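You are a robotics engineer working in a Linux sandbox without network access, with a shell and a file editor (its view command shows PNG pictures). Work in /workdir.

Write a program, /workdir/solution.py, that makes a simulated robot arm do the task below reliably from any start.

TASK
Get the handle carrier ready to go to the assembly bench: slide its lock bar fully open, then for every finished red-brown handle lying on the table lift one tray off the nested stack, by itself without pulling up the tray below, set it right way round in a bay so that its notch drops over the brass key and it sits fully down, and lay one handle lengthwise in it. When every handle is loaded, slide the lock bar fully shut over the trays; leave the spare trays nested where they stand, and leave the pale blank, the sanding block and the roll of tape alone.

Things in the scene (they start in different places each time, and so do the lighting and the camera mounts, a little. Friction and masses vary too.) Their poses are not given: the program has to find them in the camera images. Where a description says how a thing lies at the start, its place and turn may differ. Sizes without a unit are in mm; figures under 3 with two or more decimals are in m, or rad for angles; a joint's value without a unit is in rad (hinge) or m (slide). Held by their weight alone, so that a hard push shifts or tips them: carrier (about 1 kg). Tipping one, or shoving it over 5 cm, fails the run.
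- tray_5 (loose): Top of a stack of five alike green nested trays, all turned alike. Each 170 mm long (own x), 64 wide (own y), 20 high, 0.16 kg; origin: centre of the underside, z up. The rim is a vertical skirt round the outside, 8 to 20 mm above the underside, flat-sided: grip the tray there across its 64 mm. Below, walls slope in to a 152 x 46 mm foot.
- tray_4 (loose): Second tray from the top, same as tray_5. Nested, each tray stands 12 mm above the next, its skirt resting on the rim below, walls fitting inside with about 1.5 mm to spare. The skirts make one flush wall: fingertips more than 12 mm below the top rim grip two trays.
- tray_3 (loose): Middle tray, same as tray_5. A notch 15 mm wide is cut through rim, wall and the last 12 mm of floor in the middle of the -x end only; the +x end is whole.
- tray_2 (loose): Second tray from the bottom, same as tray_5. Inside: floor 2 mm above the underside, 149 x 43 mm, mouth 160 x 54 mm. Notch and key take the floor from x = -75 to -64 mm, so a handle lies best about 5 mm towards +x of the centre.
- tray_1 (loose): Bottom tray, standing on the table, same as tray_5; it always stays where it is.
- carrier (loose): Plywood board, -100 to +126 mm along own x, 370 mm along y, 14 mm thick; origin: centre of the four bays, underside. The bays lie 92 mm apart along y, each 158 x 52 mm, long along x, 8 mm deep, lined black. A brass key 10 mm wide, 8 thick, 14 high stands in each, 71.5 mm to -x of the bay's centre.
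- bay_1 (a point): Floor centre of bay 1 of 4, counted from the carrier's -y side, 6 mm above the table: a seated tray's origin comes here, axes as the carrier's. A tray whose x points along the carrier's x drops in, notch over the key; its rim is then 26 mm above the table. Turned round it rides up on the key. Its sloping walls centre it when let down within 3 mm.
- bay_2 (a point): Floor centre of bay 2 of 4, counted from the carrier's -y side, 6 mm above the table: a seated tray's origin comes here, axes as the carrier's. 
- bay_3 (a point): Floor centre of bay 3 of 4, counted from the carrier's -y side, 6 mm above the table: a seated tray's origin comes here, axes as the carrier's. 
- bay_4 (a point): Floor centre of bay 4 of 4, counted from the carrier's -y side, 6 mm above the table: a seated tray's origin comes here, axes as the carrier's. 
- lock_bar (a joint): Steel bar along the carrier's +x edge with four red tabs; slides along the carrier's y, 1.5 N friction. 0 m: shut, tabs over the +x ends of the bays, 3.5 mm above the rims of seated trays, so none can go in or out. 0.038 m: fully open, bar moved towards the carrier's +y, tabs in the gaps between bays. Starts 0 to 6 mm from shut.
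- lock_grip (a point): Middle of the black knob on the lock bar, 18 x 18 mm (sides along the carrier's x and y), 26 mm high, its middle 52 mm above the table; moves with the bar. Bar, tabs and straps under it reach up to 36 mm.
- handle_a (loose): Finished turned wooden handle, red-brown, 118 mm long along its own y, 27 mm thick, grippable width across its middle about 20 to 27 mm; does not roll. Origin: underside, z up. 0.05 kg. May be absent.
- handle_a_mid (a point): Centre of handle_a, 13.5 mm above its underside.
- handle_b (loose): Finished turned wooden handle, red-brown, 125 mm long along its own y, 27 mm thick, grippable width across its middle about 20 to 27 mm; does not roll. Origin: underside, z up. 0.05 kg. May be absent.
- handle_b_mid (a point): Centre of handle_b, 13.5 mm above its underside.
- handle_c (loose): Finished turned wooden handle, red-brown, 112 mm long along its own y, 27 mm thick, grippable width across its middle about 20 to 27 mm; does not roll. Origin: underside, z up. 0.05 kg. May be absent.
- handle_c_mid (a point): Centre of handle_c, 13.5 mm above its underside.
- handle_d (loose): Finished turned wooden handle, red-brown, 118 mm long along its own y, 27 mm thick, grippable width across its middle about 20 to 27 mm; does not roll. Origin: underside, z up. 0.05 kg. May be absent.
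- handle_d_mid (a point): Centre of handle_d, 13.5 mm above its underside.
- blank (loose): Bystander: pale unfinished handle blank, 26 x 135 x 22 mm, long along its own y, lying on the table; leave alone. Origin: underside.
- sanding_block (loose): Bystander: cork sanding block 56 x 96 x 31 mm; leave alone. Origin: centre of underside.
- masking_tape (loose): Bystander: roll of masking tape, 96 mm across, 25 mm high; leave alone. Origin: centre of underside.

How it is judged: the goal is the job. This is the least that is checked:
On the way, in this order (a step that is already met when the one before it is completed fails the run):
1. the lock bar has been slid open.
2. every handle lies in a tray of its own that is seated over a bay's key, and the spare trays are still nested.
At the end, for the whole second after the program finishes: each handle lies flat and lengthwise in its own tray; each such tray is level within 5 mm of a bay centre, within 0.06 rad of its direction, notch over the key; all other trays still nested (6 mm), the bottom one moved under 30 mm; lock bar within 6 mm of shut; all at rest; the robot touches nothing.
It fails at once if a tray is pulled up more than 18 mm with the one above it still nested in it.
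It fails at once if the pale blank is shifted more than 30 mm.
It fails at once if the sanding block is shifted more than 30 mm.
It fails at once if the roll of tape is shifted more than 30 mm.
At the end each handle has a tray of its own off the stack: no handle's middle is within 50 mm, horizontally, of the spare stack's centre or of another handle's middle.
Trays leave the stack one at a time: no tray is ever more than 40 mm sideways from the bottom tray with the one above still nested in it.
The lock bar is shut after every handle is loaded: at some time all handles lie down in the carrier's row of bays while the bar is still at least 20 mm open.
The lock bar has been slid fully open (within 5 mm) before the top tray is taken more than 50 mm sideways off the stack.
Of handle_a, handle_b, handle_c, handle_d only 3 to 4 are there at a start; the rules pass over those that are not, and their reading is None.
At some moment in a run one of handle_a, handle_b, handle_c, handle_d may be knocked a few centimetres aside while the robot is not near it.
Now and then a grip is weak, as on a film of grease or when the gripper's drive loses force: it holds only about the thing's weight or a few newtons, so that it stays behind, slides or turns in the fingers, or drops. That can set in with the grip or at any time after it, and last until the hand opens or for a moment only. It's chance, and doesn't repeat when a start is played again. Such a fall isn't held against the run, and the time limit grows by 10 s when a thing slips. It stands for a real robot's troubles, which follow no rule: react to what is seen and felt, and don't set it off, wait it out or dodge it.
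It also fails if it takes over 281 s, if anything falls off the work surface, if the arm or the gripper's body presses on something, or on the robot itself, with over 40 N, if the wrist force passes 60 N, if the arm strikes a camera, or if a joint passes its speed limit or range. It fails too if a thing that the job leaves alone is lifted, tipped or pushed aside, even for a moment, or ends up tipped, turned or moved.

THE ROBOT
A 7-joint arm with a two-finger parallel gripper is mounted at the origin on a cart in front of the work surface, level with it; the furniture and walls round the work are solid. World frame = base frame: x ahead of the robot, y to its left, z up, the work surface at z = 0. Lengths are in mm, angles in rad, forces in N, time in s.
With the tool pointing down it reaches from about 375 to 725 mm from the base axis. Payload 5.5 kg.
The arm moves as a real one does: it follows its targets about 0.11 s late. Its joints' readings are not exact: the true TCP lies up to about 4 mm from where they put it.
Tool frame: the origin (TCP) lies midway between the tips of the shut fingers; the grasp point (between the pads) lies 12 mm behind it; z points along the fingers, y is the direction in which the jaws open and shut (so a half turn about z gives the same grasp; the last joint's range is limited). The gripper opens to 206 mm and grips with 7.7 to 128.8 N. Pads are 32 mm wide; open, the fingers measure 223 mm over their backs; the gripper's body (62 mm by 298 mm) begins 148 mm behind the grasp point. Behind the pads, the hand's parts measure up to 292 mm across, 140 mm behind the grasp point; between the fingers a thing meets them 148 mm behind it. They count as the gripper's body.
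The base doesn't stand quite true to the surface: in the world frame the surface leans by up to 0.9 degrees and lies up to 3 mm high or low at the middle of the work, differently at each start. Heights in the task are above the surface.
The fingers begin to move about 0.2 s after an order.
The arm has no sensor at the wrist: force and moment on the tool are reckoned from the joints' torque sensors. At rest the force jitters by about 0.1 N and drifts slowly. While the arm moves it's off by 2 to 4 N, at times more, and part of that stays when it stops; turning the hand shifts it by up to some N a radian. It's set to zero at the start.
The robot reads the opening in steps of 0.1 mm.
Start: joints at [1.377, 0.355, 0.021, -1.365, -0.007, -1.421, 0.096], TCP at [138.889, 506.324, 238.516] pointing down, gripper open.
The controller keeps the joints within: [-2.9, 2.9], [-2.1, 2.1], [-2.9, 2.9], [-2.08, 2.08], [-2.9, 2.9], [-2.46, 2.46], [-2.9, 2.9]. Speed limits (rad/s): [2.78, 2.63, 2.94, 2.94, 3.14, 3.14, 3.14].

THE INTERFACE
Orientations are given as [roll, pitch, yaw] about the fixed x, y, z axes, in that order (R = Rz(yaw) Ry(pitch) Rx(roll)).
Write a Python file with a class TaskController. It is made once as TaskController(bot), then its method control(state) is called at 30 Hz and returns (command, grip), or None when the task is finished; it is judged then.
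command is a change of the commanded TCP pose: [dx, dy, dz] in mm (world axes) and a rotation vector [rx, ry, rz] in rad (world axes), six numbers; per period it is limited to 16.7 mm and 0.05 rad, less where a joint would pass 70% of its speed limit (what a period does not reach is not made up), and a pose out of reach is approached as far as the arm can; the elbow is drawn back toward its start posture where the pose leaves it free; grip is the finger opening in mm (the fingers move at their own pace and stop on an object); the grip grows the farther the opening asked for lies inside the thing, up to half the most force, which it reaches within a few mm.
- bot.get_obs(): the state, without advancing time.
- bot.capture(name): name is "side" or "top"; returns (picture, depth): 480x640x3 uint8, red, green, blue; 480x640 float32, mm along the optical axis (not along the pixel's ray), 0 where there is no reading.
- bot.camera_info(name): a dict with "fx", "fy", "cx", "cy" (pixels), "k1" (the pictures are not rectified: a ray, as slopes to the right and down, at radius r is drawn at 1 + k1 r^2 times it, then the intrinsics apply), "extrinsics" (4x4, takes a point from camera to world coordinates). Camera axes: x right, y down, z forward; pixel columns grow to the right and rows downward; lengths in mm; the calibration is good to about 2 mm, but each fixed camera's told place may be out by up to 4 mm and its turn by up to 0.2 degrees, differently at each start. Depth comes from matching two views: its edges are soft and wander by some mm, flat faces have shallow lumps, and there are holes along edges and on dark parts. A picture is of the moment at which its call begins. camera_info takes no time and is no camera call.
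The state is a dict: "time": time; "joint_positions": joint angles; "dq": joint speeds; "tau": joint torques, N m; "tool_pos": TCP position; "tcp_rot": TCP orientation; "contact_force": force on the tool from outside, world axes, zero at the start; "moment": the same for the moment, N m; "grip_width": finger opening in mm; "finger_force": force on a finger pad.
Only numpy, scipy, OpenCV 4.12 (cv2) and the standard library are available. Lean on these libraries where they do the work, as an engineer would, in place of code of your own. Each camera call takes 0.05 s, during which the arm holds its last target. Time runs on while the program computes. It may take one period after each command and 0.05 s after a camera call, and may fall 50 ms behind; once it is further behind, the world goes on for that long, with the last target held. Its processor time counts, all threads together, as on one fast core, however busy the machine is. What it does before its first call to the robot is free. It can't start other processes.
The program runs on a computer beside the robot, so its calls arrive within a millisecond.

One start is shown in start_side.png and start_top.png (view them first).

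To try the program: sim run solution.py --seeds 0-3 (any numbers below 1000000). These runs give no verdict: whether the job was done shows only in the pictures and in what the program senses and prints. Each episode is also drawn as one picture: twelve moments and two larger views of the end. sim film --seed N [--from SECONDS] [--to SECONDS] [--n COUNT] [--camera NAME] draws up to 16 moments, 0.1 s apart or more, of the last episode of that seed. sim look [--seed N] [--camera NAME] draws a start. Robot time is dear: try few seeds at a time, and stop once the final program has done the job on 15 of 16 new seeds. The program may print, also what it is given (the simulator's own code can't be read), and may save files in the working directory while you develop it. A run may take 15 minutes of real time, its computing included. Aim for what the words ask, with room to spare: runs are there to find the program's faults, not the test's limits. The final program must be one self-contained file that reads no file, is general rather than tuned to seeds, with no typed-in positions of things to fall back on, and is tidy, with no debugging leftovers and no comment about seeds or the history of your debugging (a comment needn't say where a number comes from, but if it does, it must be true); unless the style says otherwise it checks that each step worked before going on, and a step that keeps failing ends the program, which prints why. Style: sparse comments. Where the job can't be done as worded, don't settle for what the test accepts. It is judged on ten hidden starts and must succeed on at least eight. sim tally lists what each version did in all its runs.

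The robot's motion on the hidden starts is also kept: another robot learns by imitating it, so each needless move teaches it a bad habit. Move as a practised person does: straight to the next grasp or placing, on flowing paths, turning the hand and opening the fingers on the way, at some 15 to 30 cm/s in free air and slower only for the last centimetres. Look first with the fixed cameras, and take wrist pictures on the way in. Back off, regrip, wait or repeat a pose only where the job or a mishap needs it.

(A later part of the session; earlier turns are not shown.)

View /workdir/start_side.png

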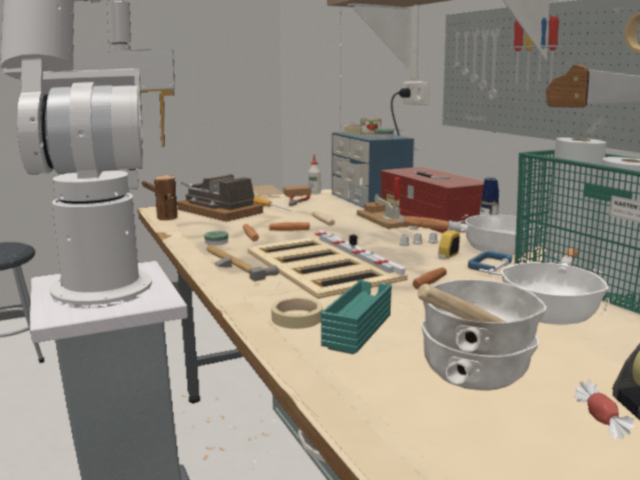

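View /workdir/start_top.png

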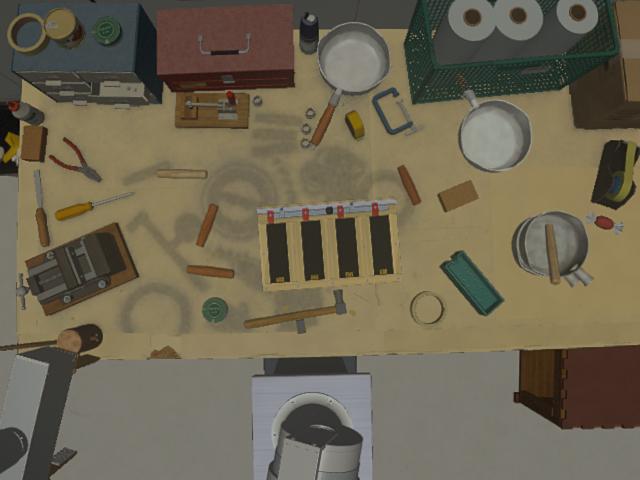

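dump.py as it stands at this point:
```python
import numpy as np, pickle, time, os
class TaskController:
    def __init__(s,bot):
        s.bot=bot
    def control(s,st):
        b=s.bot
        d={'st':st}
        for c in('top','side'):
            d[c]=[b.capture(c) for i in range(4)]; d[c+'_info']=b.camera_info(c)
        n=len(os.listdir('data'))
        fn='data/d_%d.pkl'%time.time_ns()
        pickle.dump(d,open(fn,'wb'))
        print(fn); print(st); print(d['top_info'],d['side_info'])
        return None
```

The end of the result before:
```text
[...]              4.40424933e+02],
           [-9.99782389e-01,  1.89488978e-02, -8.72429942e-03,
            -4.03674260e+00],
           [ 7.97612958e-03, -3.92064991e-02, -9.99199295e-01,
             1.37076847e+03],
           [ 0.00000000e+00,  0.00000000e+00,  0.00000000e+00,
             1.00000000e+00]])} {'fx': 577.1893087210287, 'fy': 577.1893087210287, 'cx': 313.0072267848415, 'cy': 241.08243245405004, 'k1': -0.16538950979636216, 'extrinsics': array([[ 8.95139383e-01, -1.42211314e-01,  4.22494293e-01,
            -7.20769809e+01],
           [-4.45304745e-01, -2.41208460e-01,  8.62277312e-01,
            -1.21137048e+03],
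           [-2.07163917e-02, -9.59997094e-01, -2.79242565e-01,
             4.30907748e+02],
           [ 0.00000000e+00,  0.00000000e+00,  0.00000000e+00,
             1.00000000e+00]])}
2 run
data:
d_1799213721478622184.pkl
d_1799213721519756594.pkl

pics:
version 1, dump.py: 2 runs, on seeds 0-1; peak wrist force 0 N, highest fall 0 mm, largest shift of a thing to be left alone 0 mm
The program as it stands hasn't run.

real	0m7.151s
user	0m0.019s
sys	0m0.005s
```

```bash
cd /workdir; mv data/d_1799213721519756594.pkl data/s0.pkl; mv data/d_1799213721478622184.pkl data/s1.pkl
sed -i 's/; print(st); print(d\[.top_info.\],d\[.side_info.\])//' dump.py
sim run dump.py --seeds 2-11 > o.txt; python3 - <<'E'
import re,os
t=open('o.txt').read()
for s,f in re.findall(r'seed (\d+):.*?(data/d_\d+.pkl)',t,re.S): os.rename(f,f'data/s{s}.pkl')
import pickle,cv2,numpy as np
for k in range(3):
  ims=[pickle.load(open(f'data/s{s}.pkl','rb'))['top'][0][0][:,:,::-1] for s in range(4*k,4*k+4)]
  ims=[cv2.resize(i[40:380,60:600],None,fx=1.7,fy=1.7,interpolation=cv2.INTER_CUBIC) for i in ims]
  cv2.imwrite(f'pics/m{k}.png',np.vstack([np.hstack(ims[:2]),np.hstack(ims[2:])]))
E
ls data
```

View /workdir/pics/m0.png

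View /workdir/pics/m1.png

View /workdir/pics/m2.png

```text
s0.pkl
s1.pkl
s10.pkl
s11.pkl
s2.pkl
s3.pkl
s4.pkl
s5.pkl
s6.pkl
s7.pkl
s8.pkl
s9.pkl
```

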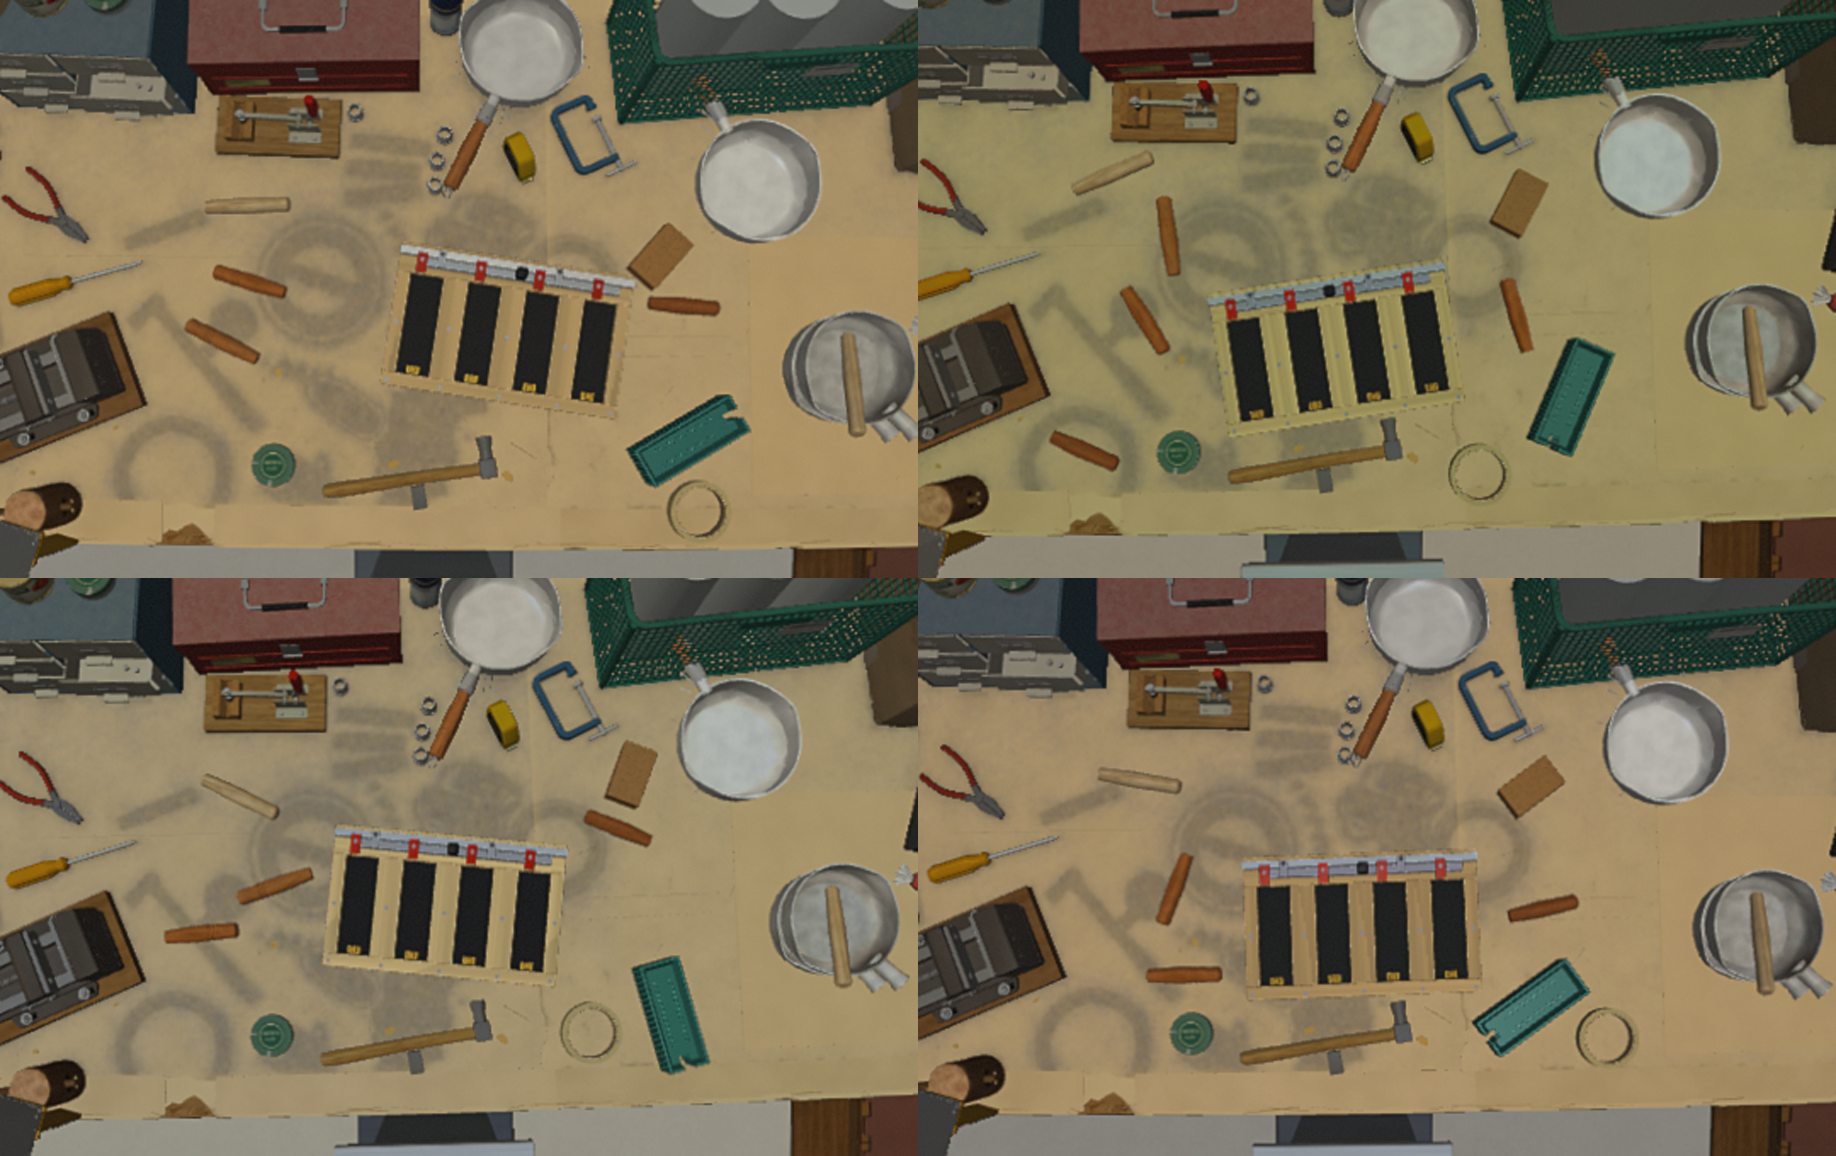

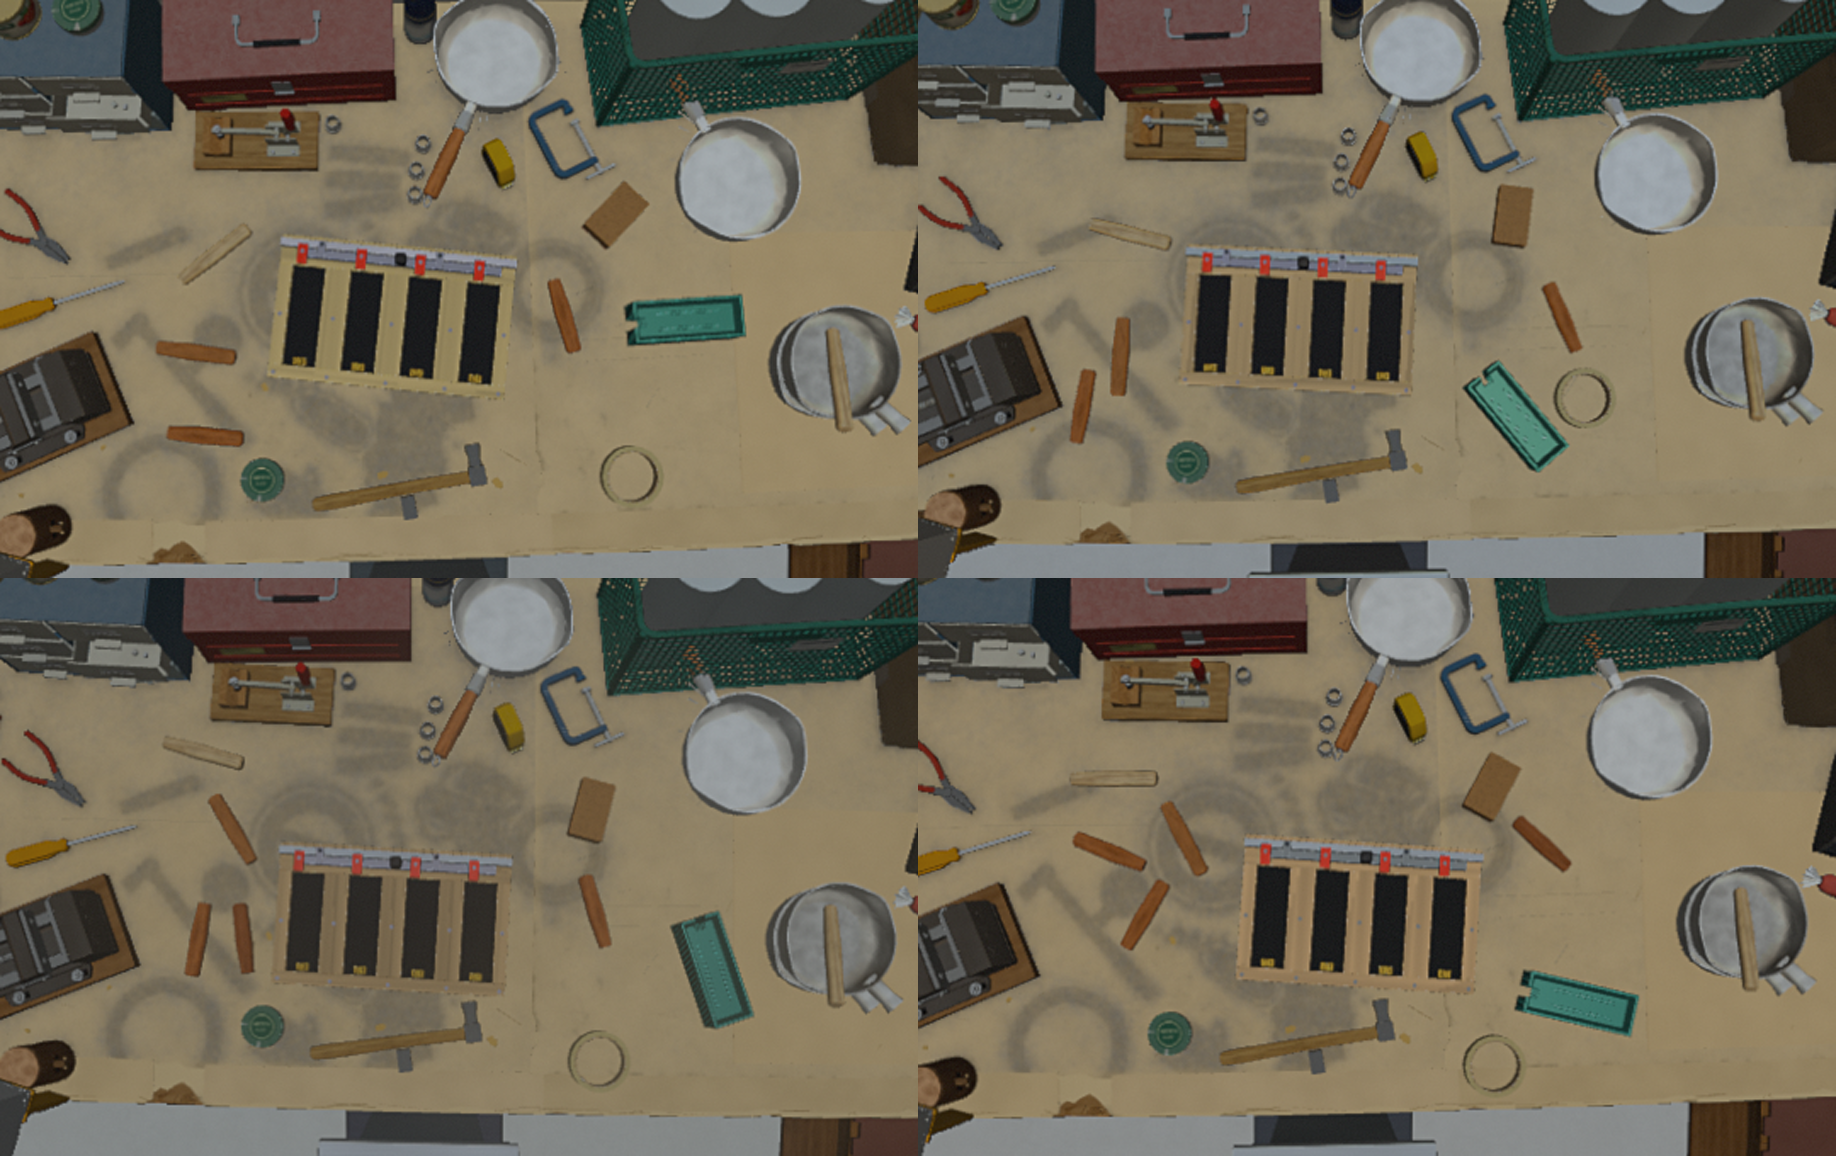

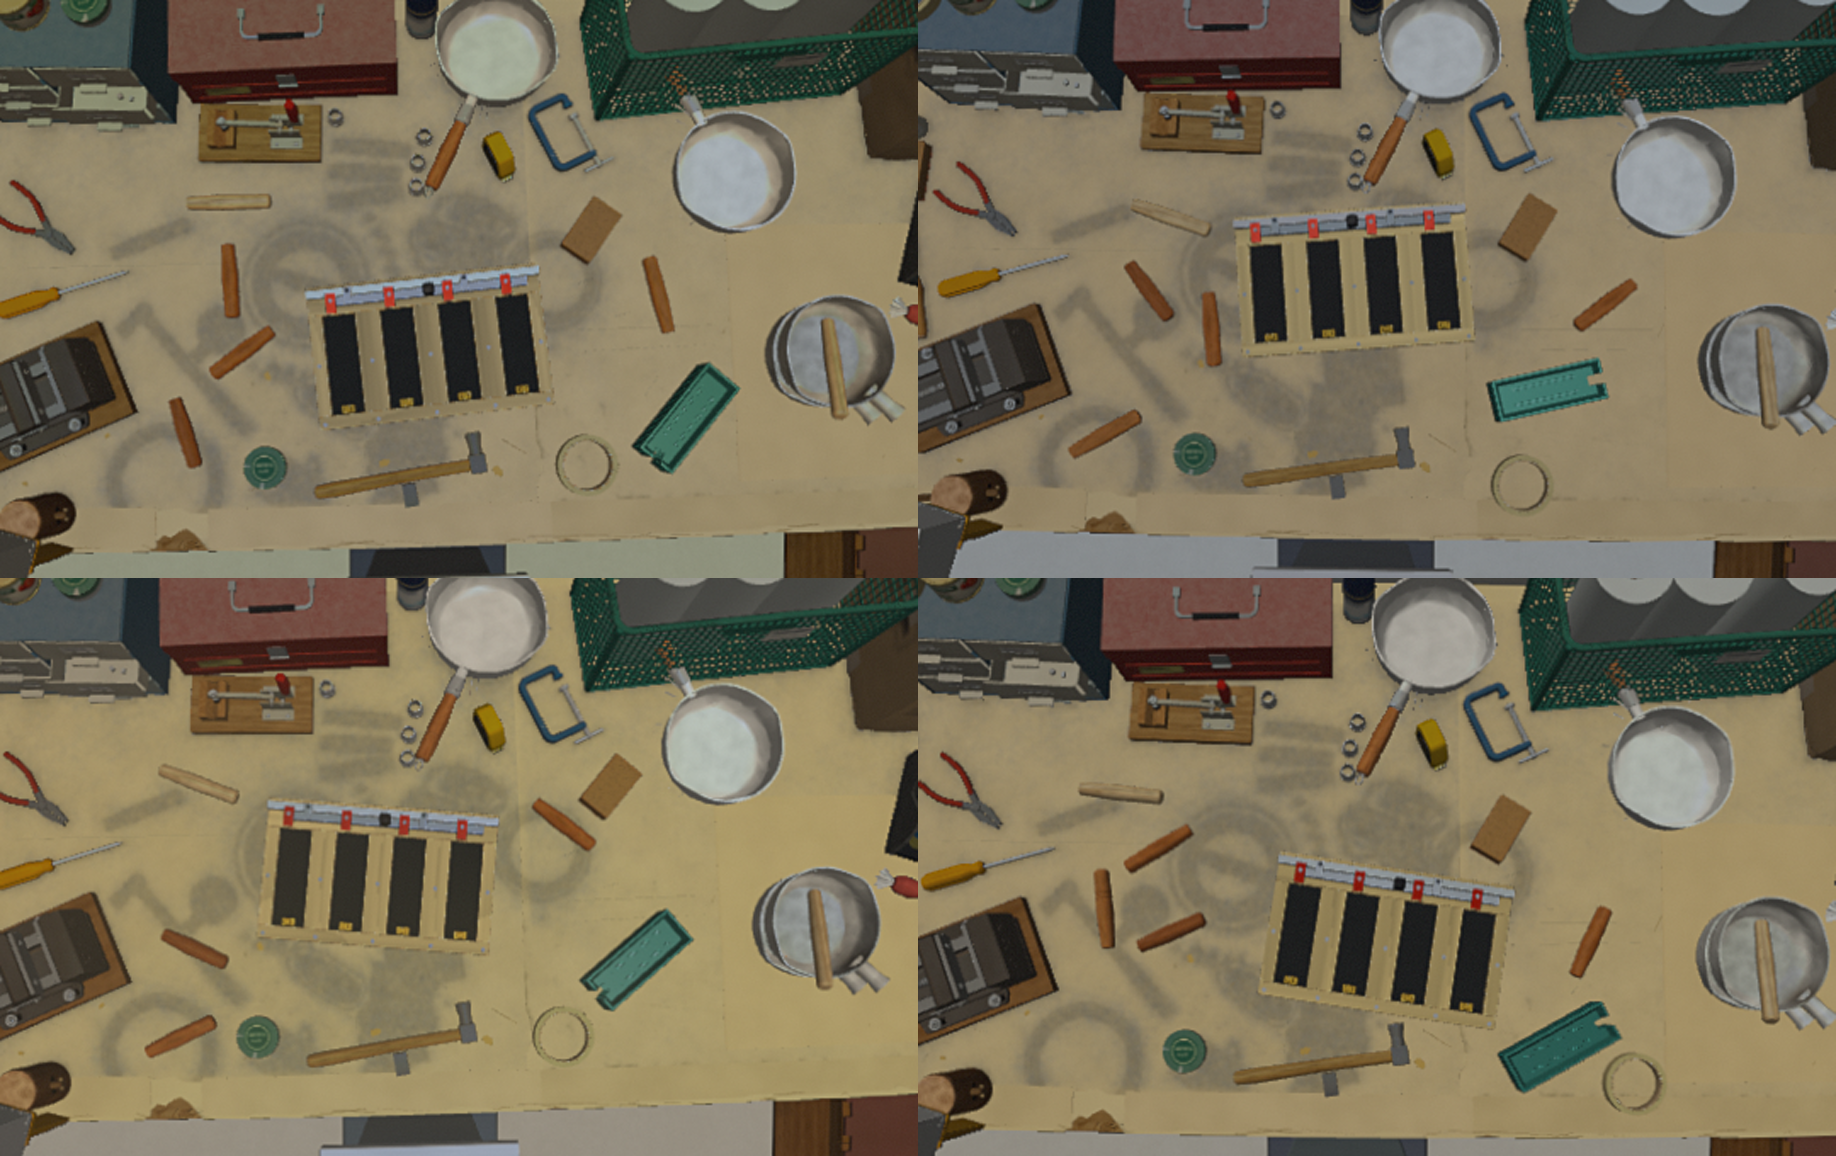

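```bash
cd /workdir; cat > lib.py <<'E'
import pickle,cv2,numpy as np
def load(s): return pickle.load(open(f'data/s{s}.pkl','rb'))
def rays(ci):
    u,v=np.meshgrid(np.arange(640),np.arange(480))
    xd=(u-ci['cx'])/ci['fx'];yd=(v-ci['cy'])/ci['fy'];x,y=xd,yd
    for i in range(8):
        f=1+ci['k1']*(x*x+y*y);x,y=xd/f,yd/f
    return np.dstack([x,y,np.ones_like(x)])@ci['extrinsics'][:3,:3].T
def cloud(ci,d): return rays(ci)*d[...,None]+ci['extrinsics'][:3,3]
E
python3 - <<'E'
from lib import *
rows=[]
for s in range(12):
  D=load(s)
  for c in('top','side'):
    im,d=D[c][0];P=cloud(D[c+'_info'],d)
    m=(d>0)&(P[...,0]>260)&(P[...,0]<750)&(abs(P[...,1])<550)&(abs(P[...,2])<15)
    Q=P[m];A=np.c_[Q[:,0]-500,Q[:,1],np.ones(len(Q))];k=np.ones(len(Q),bool)
    for t in(6,4,3,3):
        w=np.linalg.lstsq(A[k],Q[k,2],rcond=None)[0];r=Q[:,2]-A@w;k=abs(r)<t
    d2=D[c][1][1]
    print(s,c,np.round(w*[1e3,1e3,1],2),r[k].std().round(2),k.mean().round(2),'temporal',(d-d2)[m&(d2>0)].std().round(2),(im.astype(float)-D[c][1][0]).std().round(2))
    if c=='top' and s in(1,6):
        H=P[...,2]-((P[...,0]-500)*w[0]+P[...,1]*w[1]+w[2])
        v=cv2.applyColorMap(np.clip((H+10)*3,0,255).astype('uint8'),cv2.COLORMAP_TURBO);v[d==0]=0
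        rows.append(np.hstack([cv2.resize(a[170:340,200:520],None,fx=3,fy=3,interpolation=cv2.INTER_NEAREST) for a in(im[...,::-1],v)]))
cv2.imwrite('pics/a.png',np.vstack(rows))
D=load(1)
cv2.imwrite('pics/b.png',np.vstack([cv2.resize(D['top'][0][0][185:305,220:390,::-1],None,fx=8,fy=8,interpolation=cv2.INTER_NEAREST),cv2.resize(D['side'][0][0][215:350,210:482,::-1],None,fx=5,fy=5,interpolation=cv2.INTER_CUBIC)]))
E
```

View /workdir/pics/a.png

View /workdir/pics/b.png

```text
0 top [1.4  7.52 7.5 ] 1.66 0.58 temporal 4.34 1.24
0 side [-3.69 11.56  0.69] 1.57 0.52 temporal 8.51 1.4
1 top [-16.06   1.45   1.26] 1.66 0.5 temporal 4.51 1.28
1 side [-15.36   2.22   1.3 ] 1.54 0.53 temporal 7.52 1.36
2 top [ 4.   10.71  4.16] 1.66 0.55 temporal 4.54 1.26
2 side [11.78 13.71  3.76] 1.47 0.64 temporal 8.25 1.32
3 top [ 9.98  0.81 -4.25] 1.66 0.45 temporal 4.69 1.27
3 side [14.99  4.98 -4.45] 1.56 0.46 temporal 8.26 1.47
4 top [-7.49 -2.   -0.37] 1.66 0.49 temporal 4.56 1.28
4 side [-2.84 -1.66  3.04] 1.6 0.57 temporal 7.39 1.31
5 top [ 0.22 13.33  2.89] 1.66 0.52 temporal 4.67 1.3
5 side [ 1.87 14.99  2.75] 1.61 0.56 temporal 7.8 1.43
6 top [-10.18   0.12   2.56] 1.66 0.52 temporal 4.61 1.24
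6 side [-9.23  3.69  6.88] 1.59 0.68 temporal 7.57 1.51
7 top [ 7.63 10.44 -4.29] 1.66 0.49 temporal 4.57 1.29
7 side [ 7.94 12.13  3.26] 1.53 0.6 temporal 8.74 1.31
8 top [-7.28 -2.4   4.1 ] 1.66 0.53 temporal 4.56 1.28
8 side [0.13 1.06 2.29] 1.6 0.47 temporal 7.49 1.37
9 top [-4.19 -6.79  1.51] 1.67 0.49 temporal 4.66 1.3
9 side [ 7.3  -0.51  1.21] 1.58 0.53 temporal 8.09 1.29
10 top [-9.19  8.62  4.49] 1.66 0.52 temporal 4.53 1.19
10 side [-2.32  6.46  4.88] 1.61 0.62 temporal 7.56 1.3
11 top [ 2.38 -5.49 -5.75] 1.66 0.47 temporal 4.53 1.28
11 side [ 8.39 -3.35  2.39] 1.55 0.55 temporal 9.2 1.31
```

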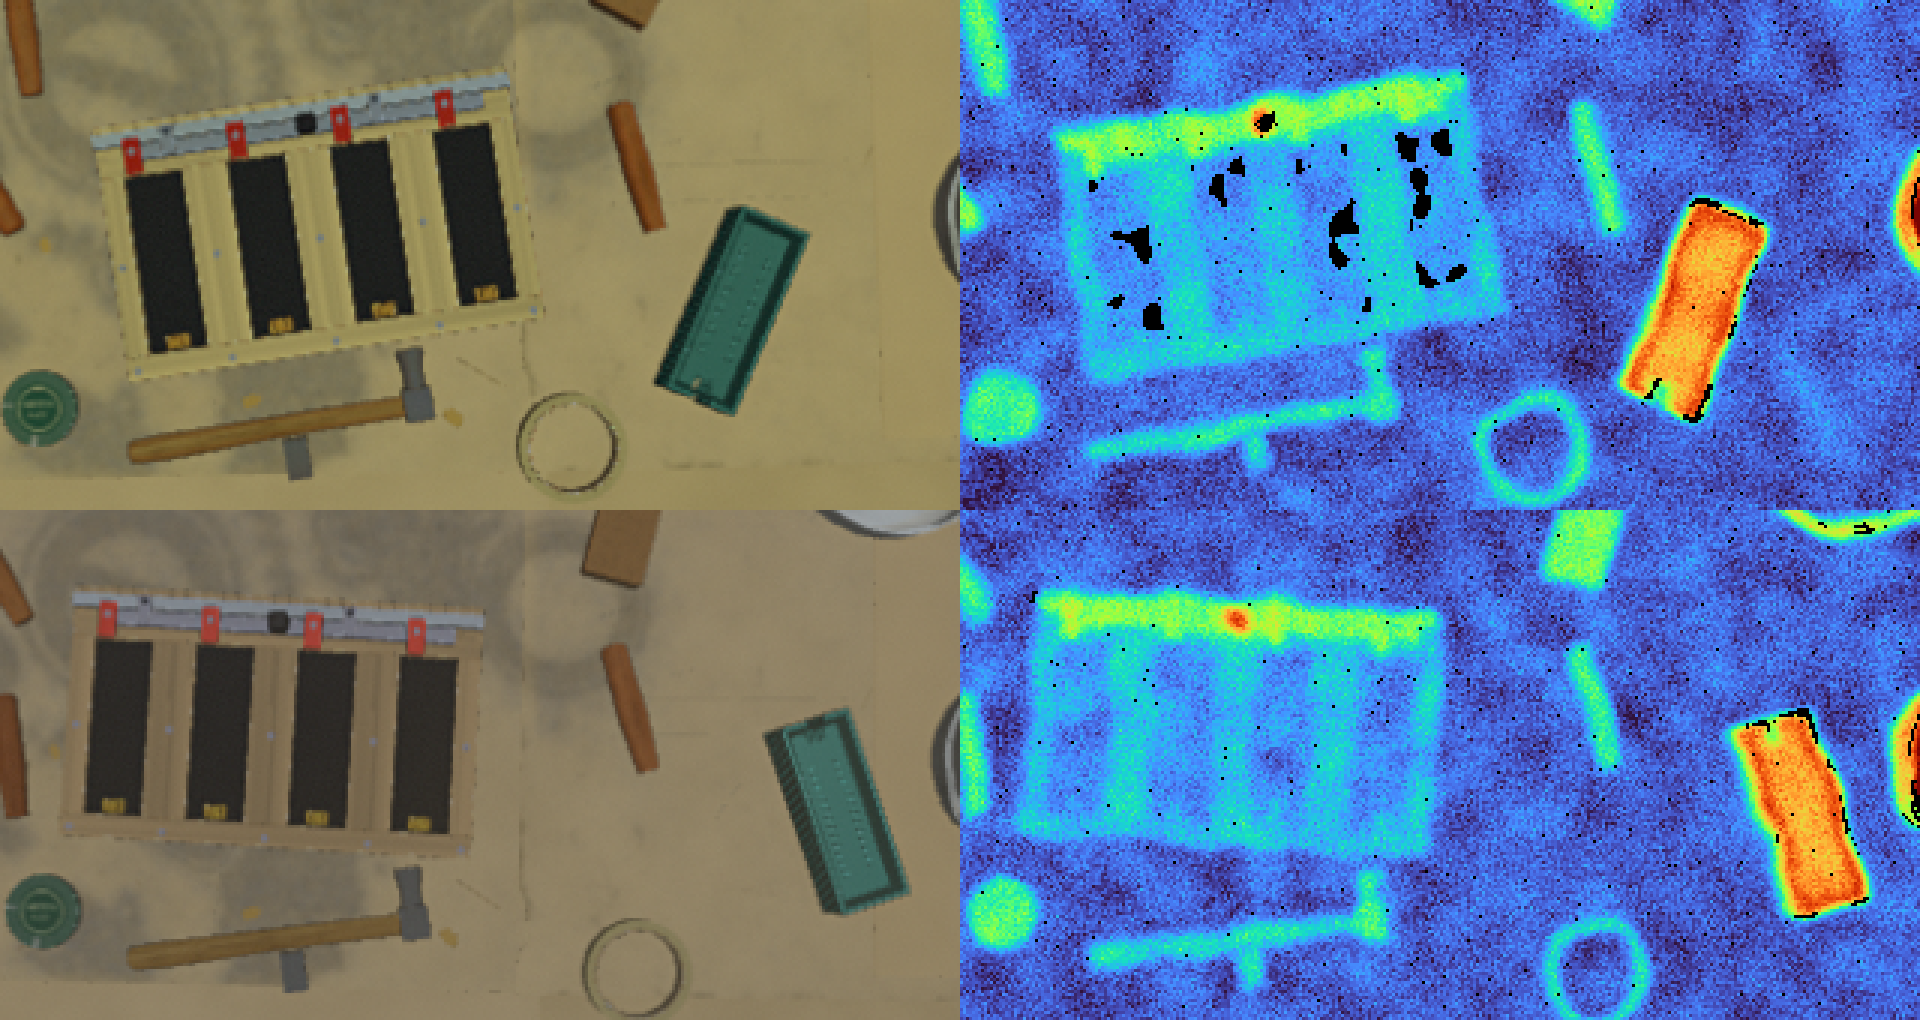

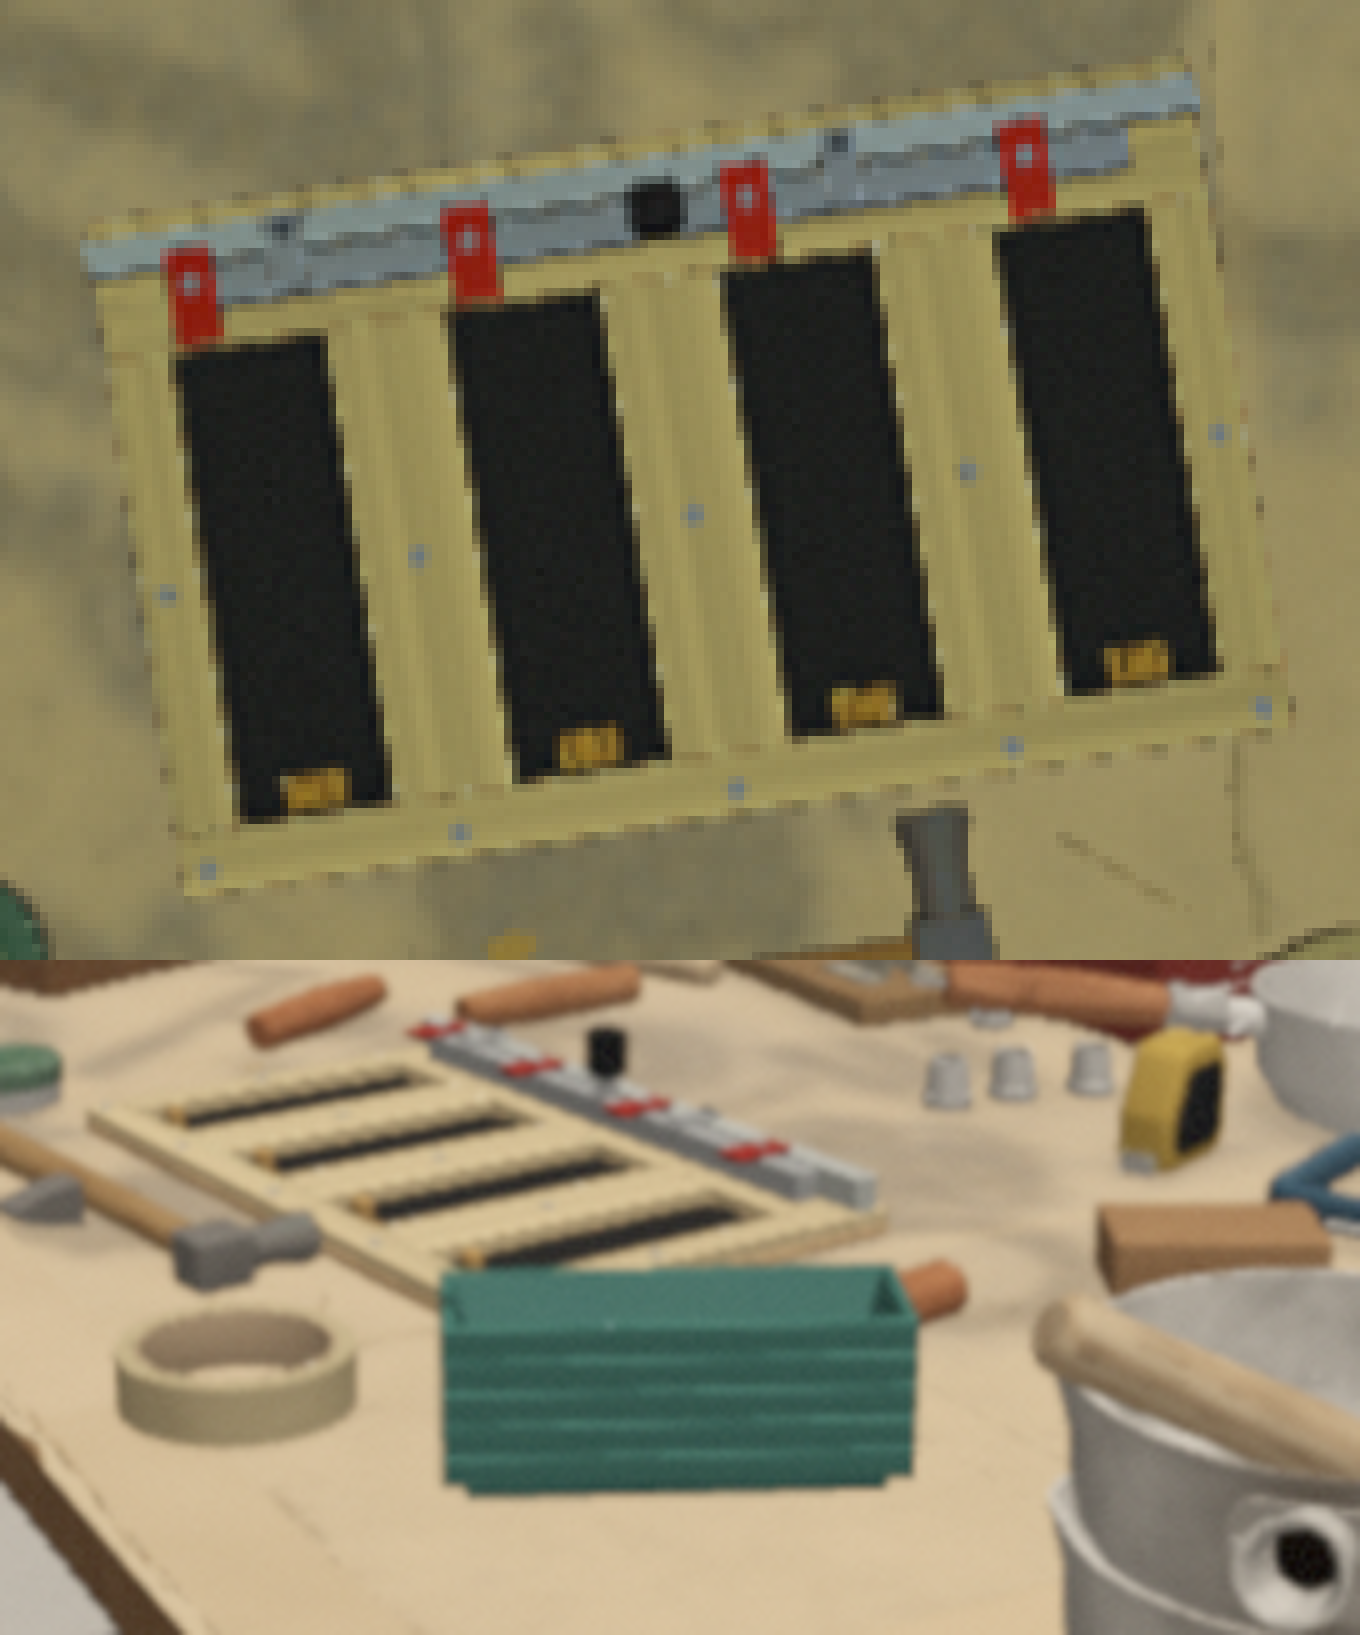

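```bash
cd /workdir; cat > per.py <<'E'
import cv2
import numpy as np
from scipy import ndimage
from scipy.optimize import least_squares
from scipy.spatial.transform import Rotation as Rot

BAY_Y = (np.arange(4) - 1.5) * 92.0


def wrap(a, period=2 * np.pi):
    return (a + period / 2) % period - period / 2


def rot_z(a):
    c, s = np.cos(a), np.sin(a)
    return np.array([[c, -s, 0], [s, c, 0], [0, 0, 1.0]])


def place(pose, pts):
    """Points of a body at pose (x, y, z, yaw), in the table frame."""
    return np.asarray(pts, float) @ rot_z(pose[3]).T + pose[:3]


def local(pose, pts):
    return (np.asarray(pts, float) - pose[:3]) @ rot_z(pose[3])


def box(hx, hy, *heights):
    return np.array([[sx * hx, sy * hy, z] for z in heights
                     for sx, sy in ((1, 1), (-1, 1), (-1, -1), (1, -1))], float)

SKIRT = box(85, 32, 8, 20)

class Camera:
    def __init__(self, info):
        self.f = np.array([info["fx"], info["fy"]])
        self.c = np.array([info["cx"], info["cy"]])
        self.k1 = info["k1"]
        drawn = (np.dstack(np.meshgrid(np.arange(640), np.arange(480))) - self.c) / self.f
        slope = drawn
        for _ in range(6):
            slope = drawn / (1 + self.k1 * (slope ** 2).sum(-1, keepdims=True))
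        self.slopes = np.dstack([slope, np.ones((480, 640))]).astype(np.float32)
        pose = np.array(info["extrinsics"], float)
        self.set_pose(pose[:3, :3], pose[:3, 3])

    def set_pose(self, rot, pos):
        self.rot, self.pos = rot, pos
        self.rays = cv2.transform(self.slopes, rot)

    def cloud(self, depth):
        return self.rays * depth[..., None] + self.pos.astype(np.float32)

    def project(self, pts):
        p = (np.asarray(pts, float) - self.pos) @ self.rot
        s = p[..., :2] / p[..., 2:]
        return s * (1 + self.k1 * (s ** 2).sum(-1, keepdims=True)) * self.f + self.c

    def at_height(self, rows, cols, z):
        r = self.rays[rows, cols].astype(float)
        return self.pos + r * ((z - self.pos[2]) / r[..., 2])[..., None]

    def level(self, depth):
        smooth = cv2.medianBlur(depth, 5)
        p = self.cloud(smooth)[::3, ::3][smooth[::3, ::3] > 0].astype(float)
        p = p[(p[:, 0] > 260) & (np.hypot(p[:, 0], p[:, 1]) < 850) & (abs(p[:, 2]) < 25)]
        a = np.c_[p[:, :2], np.ones(len(p))]
        keep = np.ones(len(p), bool)
        for tol in (10, 7, 5, 4, 4, 4, 4):
            w = np.linalg.lstsq(a[keep], p[keep, 2], rcond=None)[0]
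            keep = abs(p[:, 2] - a @ w) < tol
        tilt = Rot.from_rotvec([w[1], -w[0], 0]).as_matrix()
        origin = np.array([0, 0, w[2]])
        self.set_pose(tilt.T @ self.rot, tilt.T @ (self.pos - origin))
        return tilt, origin
E
python3 - <<'E'
from lib import *
from per import *
vs=[]
for s in range(12):
  D=load(s);o=[]
  for c in('top','side'):
    for k in range(2):
      cam=Camera(D[c+'_info']);t,og=cam.level(D[c][k][1]);o+=[t[2,0]*1e3,t[2,1]*1e3,(t@[500,0,0]+og)[2]]
    if c=='top' and s<4:
      d=np.mean([D[c][k][1] for k in range(4)],0);H=cv2.medianBlur(cam.cloud(d)[...,2].copy(),5)
      vs.append(cv2.applyColorMap(np.clip((H+10)*12,0,255).astype('uint8'),cv2.COLORMAP_TURBO))
  print(s,np.round(o,1).reshape(4,3).tolist())
cv2.imwrite('pics/a.png',np.vstack([np.hstack(vs[:2]),np.hstack(vs[2:])]))
# colours
vs=[]
for s in (0,1,6,10):
  im=load(s)['top'][0][0][60:370,80:560].astype('f4')+1;r,g,b=im.transpose(2,0,1)
  vs.append(np.hstack([cv2.applyColorMap(np.clip(a,0,255).astype('uint8'),cv2.COLORMAP_TURBO) for a in(128+np.log(r/g)*128,np.log(g/b)*200,im.max(2))]))
cv2.imwrite('pics/b.png',np.vstack(vs))
E
```

View /workdir/pics/a.png

View /workdir/pics/b.png

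```text
0 [[1.2, 8.3, 7.2], [-0.1, 7.8, 7.3], [-3.5, 11.6, 0.6], [-1.7, 11.9, 1.1]]
1 [[-15.5, 1.6, 0.8], [-14.9, 1.5, 0.7], [-16.1, 2.9, 1.7], [-10.7, 0.9, 1.4]]
2 [[3.7, 11.6, 3.7], [2.6, 10.8, 3.7], [13.5, 12.5, 3.9], [8.0, 12.9, 3.4]]
3 [[12.5, 1.1, -5.2], [12.0, 1.1, -5.4], [15.3, 4.5, -4.8], [13.6, 4.4, -5.5]]
4 [[-9.2, -2.3, -0.9], [-10.0, -2.2, -0.8], [-6.6, -2.0, 2.7], [-5.4, -1.4, 3.0]]
5 [[-0.6, 13.3, 2.5], [-0.1, 13.3, 2.3], [-1.7, 16.8, 2.7], [3.6, 15.3, 2.8]]
6 [[-9.7, 0.4, 2.1], [-10.5, 0.6, 2.0], [-9.6, 5.3, 7.6], [-10.9, 6.5, 8.2]]
7 [[8.2, 11.2, -5.1], [8.3, 10.6, -5.2], [11.5, 14.5, 4.2], [9.9, 14.8, 4.2]]
8 [[-8.3, -2.2, 3.8], [-7.1, -2.7, 3.8], [1.6, 1.8, 3.1], [5.3, 0.8, 3.4]]
9 [[-7.9, -7.2, 0.9], [-7.1, -7.3, 0.9], [4.3, -1.3, 1.0], [0.2, -1.2, 0.0]]
10 [[-11.0, 9.1, 4.2], [-10.0, 8.6, 4.3], [-5.3, 7.3, 5.0], [-7.1, 8.7, 5.8]]
11 [[3.0, -5.7, -6.7], [2.3, -5.6, -6.8], [7.5, -3.1, 2.2], [9.9, -2.6, 2.9]]
```

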